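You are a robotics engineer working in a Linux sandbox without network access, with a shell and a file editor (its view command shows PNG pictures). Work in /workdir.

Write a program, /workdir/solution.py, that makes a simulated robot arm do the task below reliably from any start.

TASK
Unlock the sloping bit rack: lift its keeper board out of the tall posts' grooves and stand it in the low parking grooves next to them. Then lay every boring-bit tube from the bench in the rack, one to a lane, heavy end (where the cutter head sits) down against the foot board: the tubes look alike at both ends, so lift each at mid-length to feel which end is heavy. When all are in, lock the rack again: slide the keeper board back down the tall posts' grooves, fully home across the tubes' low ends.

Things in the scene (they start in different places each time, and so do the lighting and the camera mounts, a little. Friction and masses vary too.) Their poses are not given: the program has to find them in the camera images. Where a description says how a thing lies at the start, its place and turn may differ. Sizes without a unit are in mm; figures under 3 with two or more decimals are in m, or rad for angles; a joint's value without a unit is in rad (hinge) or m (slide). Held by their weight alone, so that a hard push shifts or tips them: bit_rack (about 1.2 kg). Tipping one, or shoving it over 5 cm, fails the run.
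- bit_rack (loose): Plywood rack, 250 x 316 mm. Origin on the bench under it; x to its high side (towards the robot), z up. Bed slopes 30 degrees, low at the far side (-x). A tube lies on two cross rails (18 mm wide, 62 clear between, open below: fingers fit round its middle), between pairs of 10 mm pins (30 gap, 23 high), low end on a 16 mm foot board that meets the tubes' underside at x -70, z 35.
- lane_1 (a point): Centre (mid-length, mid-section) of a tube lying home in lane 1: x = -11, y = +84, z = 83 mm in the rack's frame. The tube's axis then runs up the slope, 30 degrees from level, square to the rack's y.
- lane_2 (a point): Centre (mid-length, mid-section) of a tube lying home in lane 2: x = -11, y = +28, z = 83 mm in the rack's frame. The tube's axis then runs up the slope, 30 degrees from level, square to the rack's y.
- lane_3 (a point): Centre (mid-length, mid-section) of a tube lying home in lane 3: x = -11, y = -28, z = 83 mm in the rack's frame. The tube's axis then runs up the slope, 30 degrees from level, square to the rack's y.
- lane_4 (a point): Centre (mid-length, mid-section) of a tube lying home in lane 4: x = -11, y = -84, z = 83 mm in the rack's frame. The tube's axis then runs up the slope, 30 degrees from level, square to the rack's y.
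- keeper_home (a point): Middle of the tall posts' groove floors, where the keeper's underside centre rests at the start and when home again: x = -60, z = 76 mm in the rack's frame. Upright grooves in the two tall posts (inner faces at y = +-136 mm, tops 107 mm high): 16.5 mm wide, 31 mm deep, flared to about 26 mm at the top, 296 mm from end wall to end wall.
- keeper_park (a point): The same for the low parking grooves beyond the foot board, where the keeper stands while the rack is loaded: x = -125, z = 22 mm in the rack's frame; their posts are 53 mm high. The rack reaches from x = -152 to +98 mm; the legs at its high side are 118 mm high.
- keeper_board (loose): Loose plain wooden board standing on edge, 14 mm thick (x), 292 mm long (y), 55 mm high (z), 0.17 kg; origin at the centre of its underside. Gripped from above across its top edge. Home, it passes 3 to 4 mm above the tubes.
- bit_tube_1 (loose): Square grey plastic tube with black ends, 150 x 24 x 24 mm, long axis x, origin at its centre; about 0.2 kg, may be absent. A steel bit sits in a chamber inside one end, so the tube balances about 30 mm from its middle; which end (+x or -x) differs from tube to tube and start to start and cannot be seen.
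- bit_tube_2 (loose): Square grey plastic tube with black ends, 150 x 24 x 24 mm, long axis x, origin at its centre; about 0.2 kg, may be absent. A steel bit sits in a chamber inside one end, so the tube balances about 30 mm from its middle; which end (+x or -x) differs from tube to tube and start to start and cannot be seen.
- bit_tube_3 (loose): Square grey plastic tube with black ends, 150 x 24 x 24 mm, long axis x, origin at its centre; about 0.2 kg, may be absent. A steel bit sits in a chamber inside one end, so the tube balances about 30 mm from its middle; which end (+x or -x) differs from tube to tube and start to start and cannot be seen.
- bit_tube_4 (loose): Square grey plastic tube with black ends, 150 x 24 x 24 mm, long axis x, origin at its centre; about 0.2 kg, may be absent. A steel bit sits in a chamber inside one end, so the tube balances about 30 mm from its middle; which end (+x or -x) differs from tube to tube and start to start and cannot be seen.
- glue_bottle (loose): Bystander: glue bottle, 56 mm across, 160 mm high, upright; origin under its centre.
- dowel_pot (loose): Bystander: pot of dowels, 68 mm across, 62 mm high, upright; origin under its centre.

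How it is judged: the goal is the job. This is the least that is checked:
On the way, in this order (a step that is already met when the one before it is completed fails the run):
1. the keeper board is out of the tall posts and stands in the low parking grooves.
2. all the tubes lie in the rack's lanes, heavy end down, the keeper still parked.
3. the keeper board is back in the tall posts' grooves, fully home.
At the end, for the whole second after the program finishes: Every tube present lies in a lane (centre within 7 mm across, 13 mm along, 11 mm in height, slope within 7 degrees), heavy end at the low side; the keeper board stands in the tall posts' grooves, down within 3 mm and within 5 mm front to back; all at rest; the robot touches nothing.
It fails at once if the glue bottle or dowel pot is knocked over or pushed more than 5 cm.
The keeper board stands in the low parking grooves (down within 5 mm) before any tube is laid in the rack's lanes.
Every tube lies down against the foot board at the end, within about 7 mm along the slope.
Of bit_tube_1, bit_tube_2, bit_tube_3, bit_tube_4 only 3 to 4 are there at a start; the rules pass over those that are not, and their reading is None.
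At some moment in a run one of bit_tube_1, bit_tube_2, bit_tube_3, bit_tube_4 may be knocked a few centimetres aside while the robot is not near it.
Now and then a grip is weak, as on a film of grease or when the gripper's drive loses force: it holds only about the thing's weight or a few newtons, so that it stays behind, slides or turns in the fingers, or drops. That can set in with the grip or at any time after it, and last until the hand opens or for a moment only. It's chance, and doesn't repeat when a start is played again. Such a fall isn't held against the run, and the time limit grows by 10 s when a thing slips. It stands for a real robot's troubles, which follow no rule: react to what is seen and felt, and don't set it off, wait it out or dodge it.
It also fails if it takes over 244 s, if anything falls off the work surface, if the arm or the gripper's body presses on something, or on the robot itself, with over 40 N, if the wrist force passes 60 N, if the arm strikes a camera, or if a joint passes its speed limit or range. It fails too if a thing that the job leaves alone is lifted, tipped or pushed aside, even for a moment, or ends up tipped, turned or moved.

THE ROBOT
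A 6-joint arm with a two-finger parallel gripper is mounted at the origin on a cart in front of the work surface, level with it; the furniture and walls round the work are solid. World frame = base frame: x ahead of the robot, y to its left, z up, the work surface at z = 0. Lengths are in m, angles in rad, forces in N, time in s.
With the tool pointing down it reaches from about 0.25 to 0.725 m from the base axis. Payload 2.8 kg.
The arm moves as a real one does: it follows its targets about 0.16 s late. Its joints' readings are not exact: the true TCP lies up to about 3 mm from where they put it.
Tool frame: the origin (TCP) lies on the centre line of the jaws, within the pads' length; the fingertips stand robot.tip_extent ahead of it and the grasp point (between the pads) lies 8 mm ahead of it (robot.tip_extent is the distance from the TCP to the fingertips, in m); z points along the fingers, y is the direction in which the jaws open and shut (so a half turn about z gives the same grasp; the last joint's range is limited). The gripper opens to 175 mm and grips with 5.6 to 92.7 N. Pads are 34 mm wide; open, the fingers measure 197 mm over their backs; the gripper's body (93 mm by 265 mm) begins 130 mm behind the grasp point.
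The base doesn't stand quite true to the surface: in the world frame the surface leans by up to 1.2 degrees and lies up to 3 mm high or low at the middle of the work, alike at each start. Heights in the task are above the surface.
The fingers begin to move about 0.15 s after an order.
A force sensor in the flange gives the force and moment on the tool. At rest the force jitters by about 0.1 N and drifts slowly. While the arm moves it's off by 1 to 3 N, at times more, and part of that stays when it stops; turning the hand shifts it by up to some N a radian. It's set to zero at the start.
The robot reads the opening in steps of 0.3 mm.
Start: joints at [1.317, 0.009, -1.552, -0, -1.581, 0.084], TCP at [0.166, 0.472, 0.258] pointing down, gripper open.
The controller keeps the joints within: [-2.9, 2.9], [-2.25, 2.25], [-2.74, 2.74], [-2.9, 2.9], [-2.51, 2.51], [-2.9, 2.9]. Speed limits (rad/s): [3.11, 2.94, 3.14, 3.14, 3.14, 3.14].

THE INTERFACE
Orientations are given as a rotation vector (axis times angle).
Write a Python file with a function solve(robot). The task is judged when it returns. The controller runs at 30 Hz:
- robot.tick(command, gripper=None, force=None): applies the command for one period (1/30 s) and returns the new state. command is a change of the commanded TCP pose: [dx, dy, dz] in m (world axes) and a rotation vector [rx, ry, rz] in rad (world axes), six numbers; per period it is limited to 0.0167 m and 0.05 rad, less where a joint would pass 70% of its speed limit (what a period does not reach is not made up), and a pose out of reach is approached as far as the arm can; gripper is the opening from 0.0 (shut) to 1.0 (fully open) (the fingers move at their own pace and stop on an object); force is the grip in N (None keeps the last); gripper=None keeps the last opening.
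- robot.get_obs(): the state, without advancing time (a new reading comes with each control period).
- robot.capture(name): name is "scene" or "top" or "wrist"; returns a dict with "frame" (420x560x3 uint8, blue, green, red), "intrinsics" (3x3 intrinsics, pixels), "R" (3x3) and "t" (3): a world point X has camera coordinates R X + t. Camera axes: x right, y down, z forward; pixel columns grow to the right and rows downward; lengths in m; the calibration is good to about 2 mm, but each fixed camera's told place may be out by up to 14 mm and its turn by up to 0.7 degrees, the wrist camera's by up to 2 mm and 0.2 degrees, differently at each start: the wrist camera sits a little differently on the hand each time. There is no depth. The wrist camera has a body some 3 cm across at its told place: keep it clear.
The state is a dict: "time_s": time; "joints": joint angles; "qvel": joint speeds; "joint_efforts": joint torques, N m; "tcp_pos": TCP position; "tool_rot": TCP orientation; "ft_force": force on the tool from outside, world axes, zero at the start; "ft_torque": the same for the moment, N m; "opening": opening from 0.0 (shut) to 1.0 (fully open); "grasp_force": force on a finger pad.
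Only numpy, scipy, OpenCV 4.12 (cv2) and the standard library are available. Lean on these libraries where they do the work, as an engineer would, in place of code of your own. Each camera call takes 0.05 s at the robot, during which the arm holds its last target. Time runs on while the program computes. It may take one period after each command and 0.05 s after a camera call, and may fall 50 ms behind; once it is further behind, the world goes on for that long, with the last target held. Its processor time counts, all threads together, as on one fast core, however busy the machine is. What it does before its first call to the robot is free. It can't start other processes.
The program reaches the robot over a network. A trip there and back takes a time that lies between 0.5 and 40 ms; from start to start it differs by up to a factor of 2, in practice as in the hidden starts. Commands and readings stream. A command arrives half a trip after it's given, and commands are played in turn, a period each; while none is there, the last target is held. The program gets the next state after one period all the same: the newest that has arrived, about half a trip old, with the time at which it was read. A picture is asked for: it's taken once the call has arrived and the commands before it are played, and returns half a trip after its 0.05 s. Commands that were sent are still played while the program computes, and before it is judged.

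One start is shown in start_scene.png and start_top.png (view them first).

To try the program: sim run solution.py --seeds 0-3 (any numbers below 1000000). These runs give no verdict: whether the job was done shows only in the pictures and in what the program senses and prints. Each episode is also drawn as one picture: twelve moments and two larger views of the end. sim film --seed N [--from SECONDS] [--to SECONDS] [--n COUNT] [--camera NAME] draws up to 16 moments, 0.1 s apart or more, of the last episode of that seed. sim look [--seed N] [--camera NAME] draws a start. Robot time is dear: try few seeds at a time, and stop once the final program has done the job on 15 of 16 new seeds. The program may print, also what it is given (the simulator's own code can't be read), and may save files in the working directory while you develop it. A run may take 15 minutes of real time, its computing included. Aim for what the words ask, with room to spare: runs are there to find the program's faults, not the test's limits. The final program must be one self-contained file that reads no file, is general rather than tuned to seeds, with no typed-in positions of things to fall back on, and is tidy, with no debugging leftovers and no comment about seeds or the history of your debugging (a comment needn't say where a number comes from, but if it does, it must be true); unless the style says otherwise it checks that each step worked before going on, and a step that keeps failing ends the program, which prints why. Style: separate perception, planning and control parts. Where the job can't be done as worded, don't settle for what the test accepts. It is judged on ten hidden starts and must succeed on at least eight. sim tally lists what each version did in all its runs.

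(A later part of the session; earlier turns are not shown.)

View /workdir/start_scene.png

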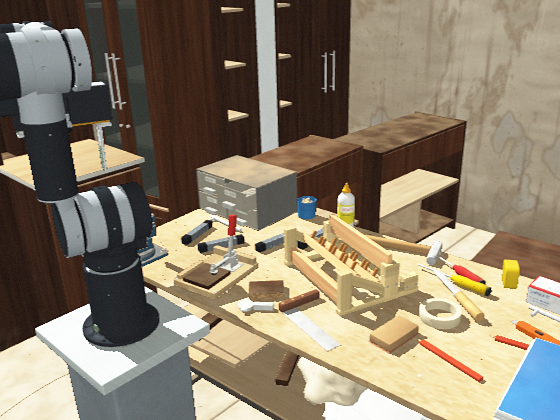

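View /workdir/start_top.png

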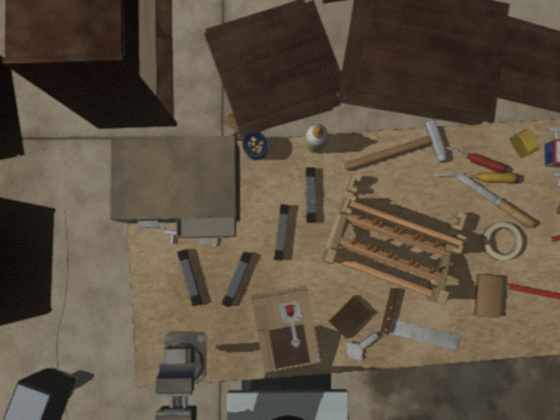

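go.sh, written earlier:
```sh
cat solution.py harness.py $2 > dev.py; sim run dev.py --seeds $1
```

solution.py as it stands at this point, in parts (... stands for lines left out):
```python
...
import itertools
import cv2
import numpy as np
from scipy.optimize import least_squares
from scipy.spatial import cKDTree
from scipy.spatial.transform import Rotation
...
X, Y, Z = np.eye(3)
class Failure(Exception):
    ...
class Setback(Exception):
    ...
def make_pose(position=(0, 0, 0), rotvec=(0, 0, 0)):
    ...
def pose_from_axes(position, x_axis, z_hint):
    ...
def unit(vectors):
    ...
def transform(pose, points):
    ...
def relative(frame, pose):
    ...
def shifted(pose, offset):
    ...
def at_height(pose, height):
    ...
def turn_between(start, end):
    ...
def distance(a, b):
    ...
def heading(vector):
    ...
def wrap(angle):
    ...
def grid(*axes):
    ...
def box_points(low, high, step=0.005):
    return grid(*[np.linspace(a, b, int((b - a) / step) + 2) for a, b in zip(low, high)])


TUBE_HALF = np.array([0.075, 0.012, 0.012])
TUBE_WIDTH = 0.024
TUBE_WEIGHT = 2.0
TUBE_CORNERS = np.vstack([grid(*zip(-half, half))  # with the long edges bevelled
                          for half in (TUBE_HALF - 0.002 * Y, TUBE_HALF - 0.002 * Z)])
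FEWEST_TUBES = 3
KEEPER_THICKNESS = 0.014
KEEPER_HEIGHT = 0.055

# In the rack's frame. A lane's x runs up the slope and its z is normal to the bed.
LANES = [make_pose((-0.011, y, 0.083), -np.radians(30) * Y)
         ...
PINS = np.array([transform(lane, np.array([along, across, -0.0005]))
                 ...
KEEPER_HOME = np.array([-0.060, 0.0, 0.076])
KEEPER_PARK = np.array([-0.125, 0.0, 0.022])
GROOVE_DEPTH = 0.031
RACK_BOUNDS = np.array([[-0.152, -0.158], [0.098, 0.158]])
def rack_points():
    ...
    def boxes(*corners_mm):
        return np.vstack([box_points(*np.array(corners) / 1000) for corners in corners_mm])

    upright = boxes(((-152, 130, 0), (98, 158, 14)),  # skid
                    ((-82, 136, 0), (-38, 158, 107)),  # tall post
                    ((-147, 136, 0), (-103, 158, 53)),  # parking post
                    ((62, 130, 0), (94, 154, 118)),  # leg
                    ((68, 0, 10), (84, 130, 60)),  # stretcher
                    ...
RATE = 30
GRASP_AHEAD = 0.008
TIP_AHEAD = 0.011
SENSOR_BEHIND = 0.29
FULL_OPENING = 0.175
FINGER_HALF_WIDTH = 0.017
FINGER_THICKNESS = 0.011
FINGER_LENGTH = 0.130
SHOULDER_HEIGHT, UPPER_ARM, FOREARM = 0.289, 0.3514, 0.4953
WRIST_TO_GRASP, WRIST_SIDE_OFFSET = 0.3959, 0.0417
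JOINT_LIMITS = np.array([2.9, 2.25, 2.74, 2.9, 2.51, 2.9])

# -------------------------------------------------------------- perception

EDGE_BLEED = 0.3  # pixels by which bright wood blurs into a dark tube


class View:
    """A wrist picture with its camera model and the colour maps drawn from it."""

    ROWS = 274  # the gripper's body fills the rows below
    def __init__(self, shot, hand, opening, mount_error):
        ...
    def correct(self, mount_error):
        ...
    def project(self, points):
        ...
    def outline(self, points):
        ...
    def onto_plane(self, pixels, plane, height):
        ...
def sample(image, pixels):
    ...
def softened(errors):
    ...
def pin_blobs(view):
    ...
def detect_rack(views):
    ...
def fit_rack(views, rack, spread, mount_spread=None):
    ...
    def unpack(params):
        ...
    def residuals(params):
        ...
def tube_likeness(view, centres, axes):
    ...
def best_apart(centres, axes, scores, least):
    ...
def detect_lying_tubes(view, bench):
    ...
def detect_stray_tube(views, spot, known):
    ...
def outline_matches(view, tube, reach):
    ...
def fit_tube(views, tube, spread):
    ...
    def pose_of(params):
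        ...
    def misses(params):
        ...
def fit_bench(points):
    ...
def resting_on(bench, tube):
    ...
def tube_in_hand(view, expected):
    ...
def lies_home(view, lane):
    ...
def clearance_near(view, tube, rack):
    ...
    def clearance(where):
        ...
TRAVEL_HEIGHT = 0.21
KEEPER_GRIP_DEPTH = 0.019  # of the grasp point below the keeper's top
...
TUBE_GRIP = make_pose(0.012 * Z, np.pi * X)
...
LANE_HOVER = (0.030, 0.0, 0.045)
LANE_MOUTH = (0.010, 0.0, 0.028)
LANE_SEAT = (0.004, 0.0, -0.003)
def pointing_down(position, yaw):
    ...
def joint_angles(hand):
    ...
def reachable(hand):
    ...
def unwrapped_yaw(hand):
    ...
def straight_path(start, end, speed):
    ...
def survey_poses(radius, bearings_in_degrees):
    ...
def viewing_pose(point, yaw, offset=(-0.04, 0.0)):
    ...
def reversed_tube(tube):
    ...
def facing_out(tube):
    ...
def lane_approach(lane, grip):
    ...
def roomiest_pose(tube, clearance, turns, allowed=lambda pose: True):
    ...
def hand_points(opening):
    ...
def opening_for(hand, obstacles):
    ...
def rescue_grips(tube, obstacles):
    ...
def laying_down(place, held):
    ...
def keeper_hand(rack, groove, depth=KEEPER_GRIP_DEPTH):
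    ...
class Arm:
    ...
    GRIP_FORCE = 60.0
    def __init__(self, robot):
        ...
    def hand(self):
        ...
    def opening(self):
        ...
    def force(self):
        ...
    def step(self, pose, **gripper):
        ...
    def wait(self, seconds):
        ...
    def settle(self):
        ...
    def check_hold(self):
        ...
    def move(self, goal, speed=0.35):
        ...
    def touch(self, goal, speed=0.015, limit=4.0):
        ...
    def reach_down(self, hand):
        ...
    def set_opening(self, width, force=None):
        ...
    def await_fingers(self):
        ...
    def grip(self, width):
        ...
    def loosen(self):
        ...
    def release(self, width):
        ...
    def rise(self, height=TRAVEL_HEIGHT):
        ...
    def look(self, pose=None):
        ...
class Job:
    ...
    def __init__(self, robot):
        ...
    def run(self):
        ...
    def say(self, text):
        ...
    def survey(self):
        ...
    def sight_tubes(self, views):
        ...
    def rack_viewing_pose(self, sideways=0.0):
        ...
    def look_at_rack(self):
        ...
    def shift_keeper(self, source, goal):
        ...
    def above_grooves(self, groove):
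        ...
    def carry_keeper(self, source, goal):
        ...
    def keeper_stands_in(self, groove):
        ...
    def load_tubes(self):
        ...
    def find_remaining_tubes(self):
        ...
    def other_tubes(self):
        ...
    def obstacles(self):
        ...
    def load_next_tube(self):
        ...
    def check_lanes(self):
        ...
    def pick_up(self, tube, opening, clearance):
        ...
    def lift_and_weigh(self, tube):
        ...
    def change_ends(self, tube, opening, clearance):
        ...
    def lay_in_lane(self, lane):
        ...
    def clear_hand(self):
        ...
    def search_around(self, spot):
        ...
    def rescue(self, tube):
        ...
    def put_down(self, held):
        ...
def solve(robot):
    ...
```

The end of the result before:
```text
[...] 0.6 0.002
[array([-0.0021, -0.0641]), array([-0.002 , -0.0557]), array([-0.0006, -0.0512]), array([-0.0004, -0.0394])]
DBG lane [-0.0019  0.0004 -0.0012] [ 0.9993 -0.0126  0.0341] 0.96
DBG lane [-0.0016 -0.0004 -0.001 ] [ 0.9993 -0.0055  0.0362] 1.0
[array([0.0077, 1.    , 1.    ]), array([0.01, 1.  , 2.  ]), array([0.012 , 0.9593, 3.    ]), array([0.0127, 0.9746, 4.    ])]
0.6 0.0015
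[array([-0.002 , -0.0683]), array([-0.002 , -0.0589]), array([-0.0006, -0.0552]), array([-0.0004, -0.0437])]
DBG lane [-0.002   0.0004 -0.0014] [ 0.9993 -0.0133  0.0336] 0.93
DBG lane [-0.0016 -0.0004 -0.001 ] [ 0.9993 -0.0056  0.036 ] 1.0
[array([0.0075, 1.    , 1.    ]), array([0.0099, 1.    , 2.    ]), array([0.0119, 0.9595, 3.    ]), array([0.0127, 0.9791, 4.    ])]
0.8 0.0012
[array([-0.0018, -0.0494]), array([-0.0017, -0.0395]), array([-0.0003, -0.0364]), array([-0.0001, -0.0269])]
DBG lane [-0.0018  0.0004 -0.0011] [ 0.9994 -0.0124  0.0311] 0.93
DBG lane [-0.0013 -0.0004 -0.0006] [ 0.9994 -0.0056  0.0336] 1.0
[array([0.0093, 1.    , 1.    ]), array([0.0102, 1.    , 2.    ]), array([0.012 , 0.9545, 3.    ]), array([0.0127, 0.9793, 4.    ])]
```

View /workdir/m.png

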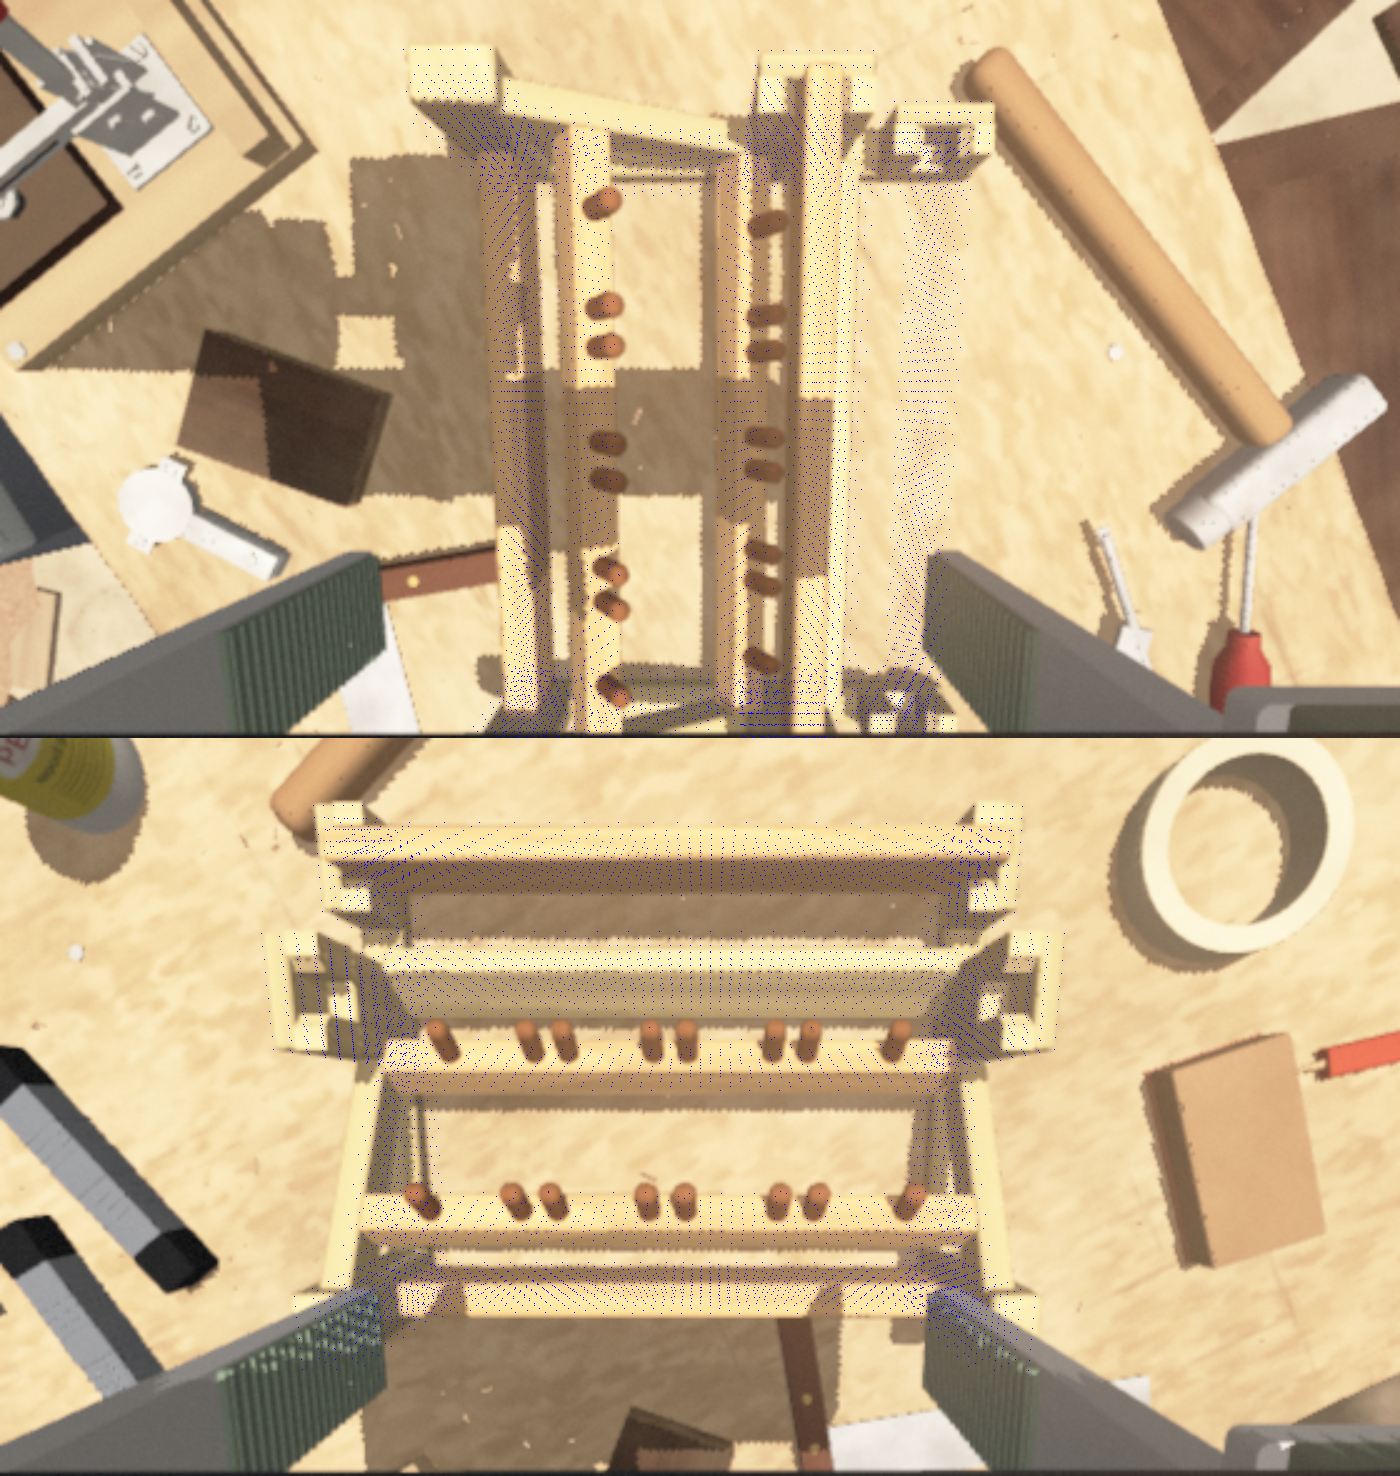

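```bash
cd /workdir; sed -i 's/^EDGE_BLEED = 0.3/EDGE_BLEED = 0.8/; s/TUBE_HALF - 0.002 \* Y, TUBE_HALF - 0.002 \* Z/TUBE_HALF - 0.0015 * Y, TUBE_HALF - 0.0015 * Z/; s/((68, 0, 10), (84, 130, 60))/((72, 0, 10), (90, 130, 60))/' solution.py; time sh go.sh 3-6
```

```text
seed 3: ran (174.77 s, 3.86 s of it while the program computed)
  peaks (forces smoothed over 0.04 s; joint_speed as a share of its limit): {'wrist_N': 22.51, 'joint_speed': 0.45}
  printed:
     10.1 s: found the rack and 3 tubes
     19.1 s: DBG keeper short 0.0001
     23.0 s: DBG keeper proud 0.0001
     23.0 s: keeper parked
    DBG CONTACT 0.003083262339519381
     33.1 s: DBG balance 0.0209 at [0.5371 0.098  0.013 ]
     36.2 s: DBG held [-0.0006 -0.0002 -0.0001] [ 0.      0.0149 -0.0001]
    DBG flatter 0.0
     41.6 s: DBG seat 0.0037 foot -0.0012
    DBG lane [-0.0004 -0.0001  0.0001] [0.9998 0.0076 0.0185] 1.0
     45.5 s: tube laid in lane 4
     53.5 s: tube: it slipped out of the fingers
     61.6 s: DBG balance 0.0265 at [0.4572 0.1944 0.0124]
     65.3 s: DBG held [-0.0004 -0.0002 -0.    ] [-0.     -0.0594 -0.0001]
    DBG flatter 0.0
     70.8 s: DBG seat -0.0006 foot -0.0006
    DBG lane [-0.0004 -0.0002  0.    ] [0.9998 0.0075 0.0185] 1.0
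    DBG lane [-0.0008  0.0001  0.0002] [0.9997 0.0048 0.0255] 1.0
     74.6 s: tube laid in lane 3
     83.2 s: tube: it slipped out of the fingers
     91.3 s: DBG balance 0.0304 at [0.4232 0.3446 0.011 ]
     95.4 s: DBG held [ 0.0006 -0.0002  0.    ] [-0.     -0.0277 -0.0002]
    DBG flatter 0.0
    101.0 s: DBG seat -0.0007 foot -0.0010
    DBG lane [-0.0006 -0.0002  0.    ] [0.9998 0.0076 0.0194] 1.0
    DBG lane [-0.0008  0.      0.0002] [0.9997 0.0043 0.0252] 1.0
    DBG lane [-0.0008 -0.0002  0.0004] [ 0.9997 -0.0053  0.0231] 1.0
    104.8 s: tube laid in lane 2
    119.3 s: tube: it is not where it was last seen
    127.1 s: tube: it is not where it was last seen
    142.8 s: tube: it is not where it was last seen
    150.5 s: tube: it is not where it was last seen
    169.6 s: DBG keeper short 0.0013
    172.9 s: DBG keeper proud 0.0006
    173.3 s: done: 3 tubes racked, keeper home
    log 536_244
seed 4: ran (181.45 s, 1.37 s of it while the program computed)
  peaks (forces smoothed over 0.04 s; joint_speed as a share of its limit): {'wrist_N': 22.67, 'joint_speed': 0.52}
  printed:
     10.1 s: found the rack and 4 tubes
     19.4 s: DBG keeper short 0.0006
     23.1 s: DBG keeper proud 0.0025
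     23.1 s: keeper parked
     33.0 s: DBG balance 0.0215 at [ 0.5227 -0.0061  0.0119]
     35.9 s: DBG held [-0.0012 -0.     -0.0001] [ 0.      0.0568 -0.    ]
    DBG flatter 0.0
     41.3 s: DBG seat 0.0013 foot 0.0000
    DBG lane [-0.0009 -0.0004 -0.0005] [0.9997 0.0108 0.0241] 1.0
     45.2 s: tube laid in lane 4
     52.9 s: DBG balance -0.0349 at [0.6481 0.0506 0.0116]
     62.7 s: DBG balance 0.0309 at [0.6481 0.0506 0.0116]
     66.9 s: DBG held [0.0006 0.     0.    ] [-0.      0.0106  0.0001]
    DBG flatter 0.0
     72.3 s: DBG seat -0.0016 foot 0.0003
    DBG lane [-0.0012 -0.0004 -0.0006] [0.9996 0.0122 0.0265] 1.0
    DBG lane [-0.0013 -0.0002 -0.0004] [0.9995 0.0062 0.0302] 1.0
     76.2 s: tube laid in lane 3
     84.3 s: DBG balance -0.0338 at [0.4283 0.2266 0.0094]
     94.0 s: DBG balance -0.0083 at [0.4283 0.2266 0.0094]
     94.0 s: tube: its balance could not be felt
    105.6 s: DBG balance -0.0369 at [0.4288 0.2275 0.0094]
    115.3 s: DBG balance 0.0273 at [0.4288 0.2275 0.0094]
    119.9 s: DBG held [ 0.0002 -0.      0.0001] [-0.     -0.0158  0.0001]
    DBG flatter 0.0
    125.4 s: DBG seat -0.0017 foot 0.0003
    DBG lane [-0.0013 -0.0004 -0.0006] [0.9996 0.0113 0.0266] 1.0
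    DBG lane [-0.0011 -0.0001 -0.0003] [0.9996 0.0058 0.0285] 1.0
    DBG lane [-0.0009 -0.0001 -0.0001] [0.9995 0.0018 0.0304] 1.0
    129.2 s: tube laid in lane 2
    137.7 s: DBG balance -0.0335 at [0.4418 0.3611 0.008 ]
    147.5 s: DBG balance 0.0335 at [0.4418 0.3611 0.008 ]
    152.7 s: DBG held [0.0008 0.     0.0001] [-0.     -0.0065  0.0001]
    DBG flatter 0.0
    158.0 s: DBG seat -0.0030 foot 0.0009
    DBG lane [-0.0011 -0.0004 -0.0005] [0.9997 0.0119 0.0235] 1.0
    DBG lane [-0.0011 -0.0002 -0.0003] [0.9995 0.0055 0.0305] 1.0
    DBG lane [-0.001  -0.0001 -0.0001] [0.9995 0.0012 0.0313] 1.0
    DBG lane [-0.0012  0.0006 -0.0006] [ 0.9996 -0.0079  0.0273] 0.99
    162.0 s: tube laid in lane 1
    172.1 s: DBG keeper short 0.0008
    175.3 s: DBG keeper proud 0.0026
    180.0 s: DBG keeper proud -0.0050
    180.0 s: stopped: the keeper stands in neither pair of grooves
    log 515_270
seed 5: ran (111.37 s, 1.31 s of it while the program computed)
  peaks (forces smoothed over 0.04 s; joint_speed as a share of its limit): {'wrist_N': 50.51, 'joint_speed': 0.44}
  printed:
     10.2 s: found the rack and 4 tubes
     19.5 s: DBG keeper short 0.0003
     23.2 s: DBG keeper proud 0.0013
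     23.2 s: keeper parked
     32.7 s: DBG rescue [[-0.8005  0.0888  0.5928]
     [-0.0653 -0.996   0.061 ]
     [ 0.5958  0.0101  0.8031]
     [ 0.1902 -0.4128  0.0319]] [-0.      0.0001  0.0032] 0.044
     46.6 s: tube: the hand met something
     54.6 s: DBG balance 0.0253 at [0.4417 0.2    0.0104]
     58.1 s: DBG held [-0.0004  0.0001 -0.    ] [ 0.     -0.0157  0.    ]
    DBG flatter 0.0
     63.7 s: DBG seat -0.0018 foot 0.0001
    DBG lane [-0.0012 -0.0002 -0.0006] [0.9998 0.0043 0.021 ] 1.0
     67.7 s: tube laid in lane 4
    DBG CONTACT 0.006484091153824724
     73.5 s: tube: the way to the grip is blocked
    DBG CONTACT 0.006432714207952757
     79.5 s: tube: the way to the grip is blocked
    DBG CONTACT 0.006461915747297508
     85.6 s: tube: the way to the grip is blocked
    DBG CONTACT 0.006471634622198966
     91.7 s: tube: the way to the grip is blocked
    DBG CONTACT 0.006472958699636783
     97.8 s: tube: the way to the grip is blocked
    DBG CONTACT 0.006471799808586181
    103.8 s: tube: the way to the grip is blocked
    DBG CONTACT 0.006472673317420401
    110.0 s: tube: the way to the grip is blocked
    110.0 s: stopped: loading the tubes keeps going wrong
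    log 519_273
seed 6: ran (134.31 s, 0.93 s of it while the program computed)
  peaks (forces smoothed over 0.04 s; joint_speed as a share of its limit): {'wrist_N': 23.05, 'joint_speed': 0.44}
  printed:
     10.1 s: found the rack and 4 tubes
     19.2 s: DBG keeper short 0.0027
     23.0 s: DBG keeper proud -0.0001
     23.0 s: keeper parked
     33.0 s: DBG balance -0.0359 at [0.6909 0.0237 0.0149]
     42.8 s: DBG balance 0.0274 at [0.7014 0.0331 0.0148]
     47.5 s: DBG held [ 0.001  -0.0002  0.    ] [-0.     -0.0125 -0.0001]
    DBG flatter 0.0
     53.1 s: DBG seat -0.0012 foot -0.0012
    DBG lane [-0.0008 -0.0003 -0.0002] [0.9999 0.0064 0.016 ] 1.0
     57.0 s: tube laid in lane 4
     64.5 s: DBG balance 0.0248 at [0.5236 0.0677 0.0142]
     67.6 s: DBG held [-0.0006 -0.0002  0.    ] [-0.     -0.0074 -0.0002]
    DBG flatter 0.0
     73.1 s: DBG seat -0.0008 foot -0.0010
    DBG lane [-0.0009 -0.0003 -0.0003] [0.9999 0.0065 0.0156] 1.0
    DBG lane [-0.001  -0.0002 -0.0002] [0.9998 0.0044 0.0169] 1.0
     76.9 s: tube laid in lane 3
     84.6 s: DBG balance 0.0184 at [0.4787 0.1411 0.0135]
     88.1 s: DBG held [-0.0005 -0.0002  0.    ] [-0.     -0.0016 -0.0002]
    DBG flatter 0.0
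     93.7 s: DBG seat -0.0007 foot -0.0011
    DBG lane [-0.001  -0.0003 -0.0003] [0.9998 0.0079 0.017 ] 1.0
    DBG lane [-0.0008 -0.0003 -0.0001] [0.9999 0.0037 0.0159] 1.0
    DBG lane [-0.0008  0.      0.0001] [ 0.9998 -0.0001  0.0205] 1.0
     97.5 s: tube laid in lane 2
    105.6 s: DBG balance 0.0256 at [0.4567 0.2742 0.0123]
    109.6 s: DBG held [-0.0003 -0.0002  0.    ] [-0.     -0.0074 -0.0002]
    DBG flatter 0.0
    115.0 s: DBG seat -0.0007 foot -0.0009
    DBG lane [-0.0009 -0.0003 -0.0003] [0.9999 0.0067 0.0155] 1.0
    DBG lane [-0.0007 -0.0003 -0.0002] [0.9998 0.0044 0.0173] 1.0
    DBG lane [-0.001  0.     0.   ] [ 0.9997 -0.0002  0.0229] 1.0
    DBG lane [-0.0009  0.0004  0.    ] [ 0.9999 -0.0051  0.0114] 1.0
    119.0 s: tube laid in lane 1
    129.1 s: DBG keeper short 0.0009
    132.5 s: DBG keeper proud 0.0002
    132.9 s: done: 4 tubes racked, keeper home
    log 541_212
seed 3 drawn, picture: /workdir/pics/film_11_3.png
seed 4 drawn, picture: /workdir/pics/film_11_4.png
seed 5 drawn, picture: /workdir/pics/film_11_5.png
seed 6 drawn, picture: /workdir/pics/film_11_6.png
4 run

real	3m21.568s
user	0m0.035s
sys	0m0.013s
```

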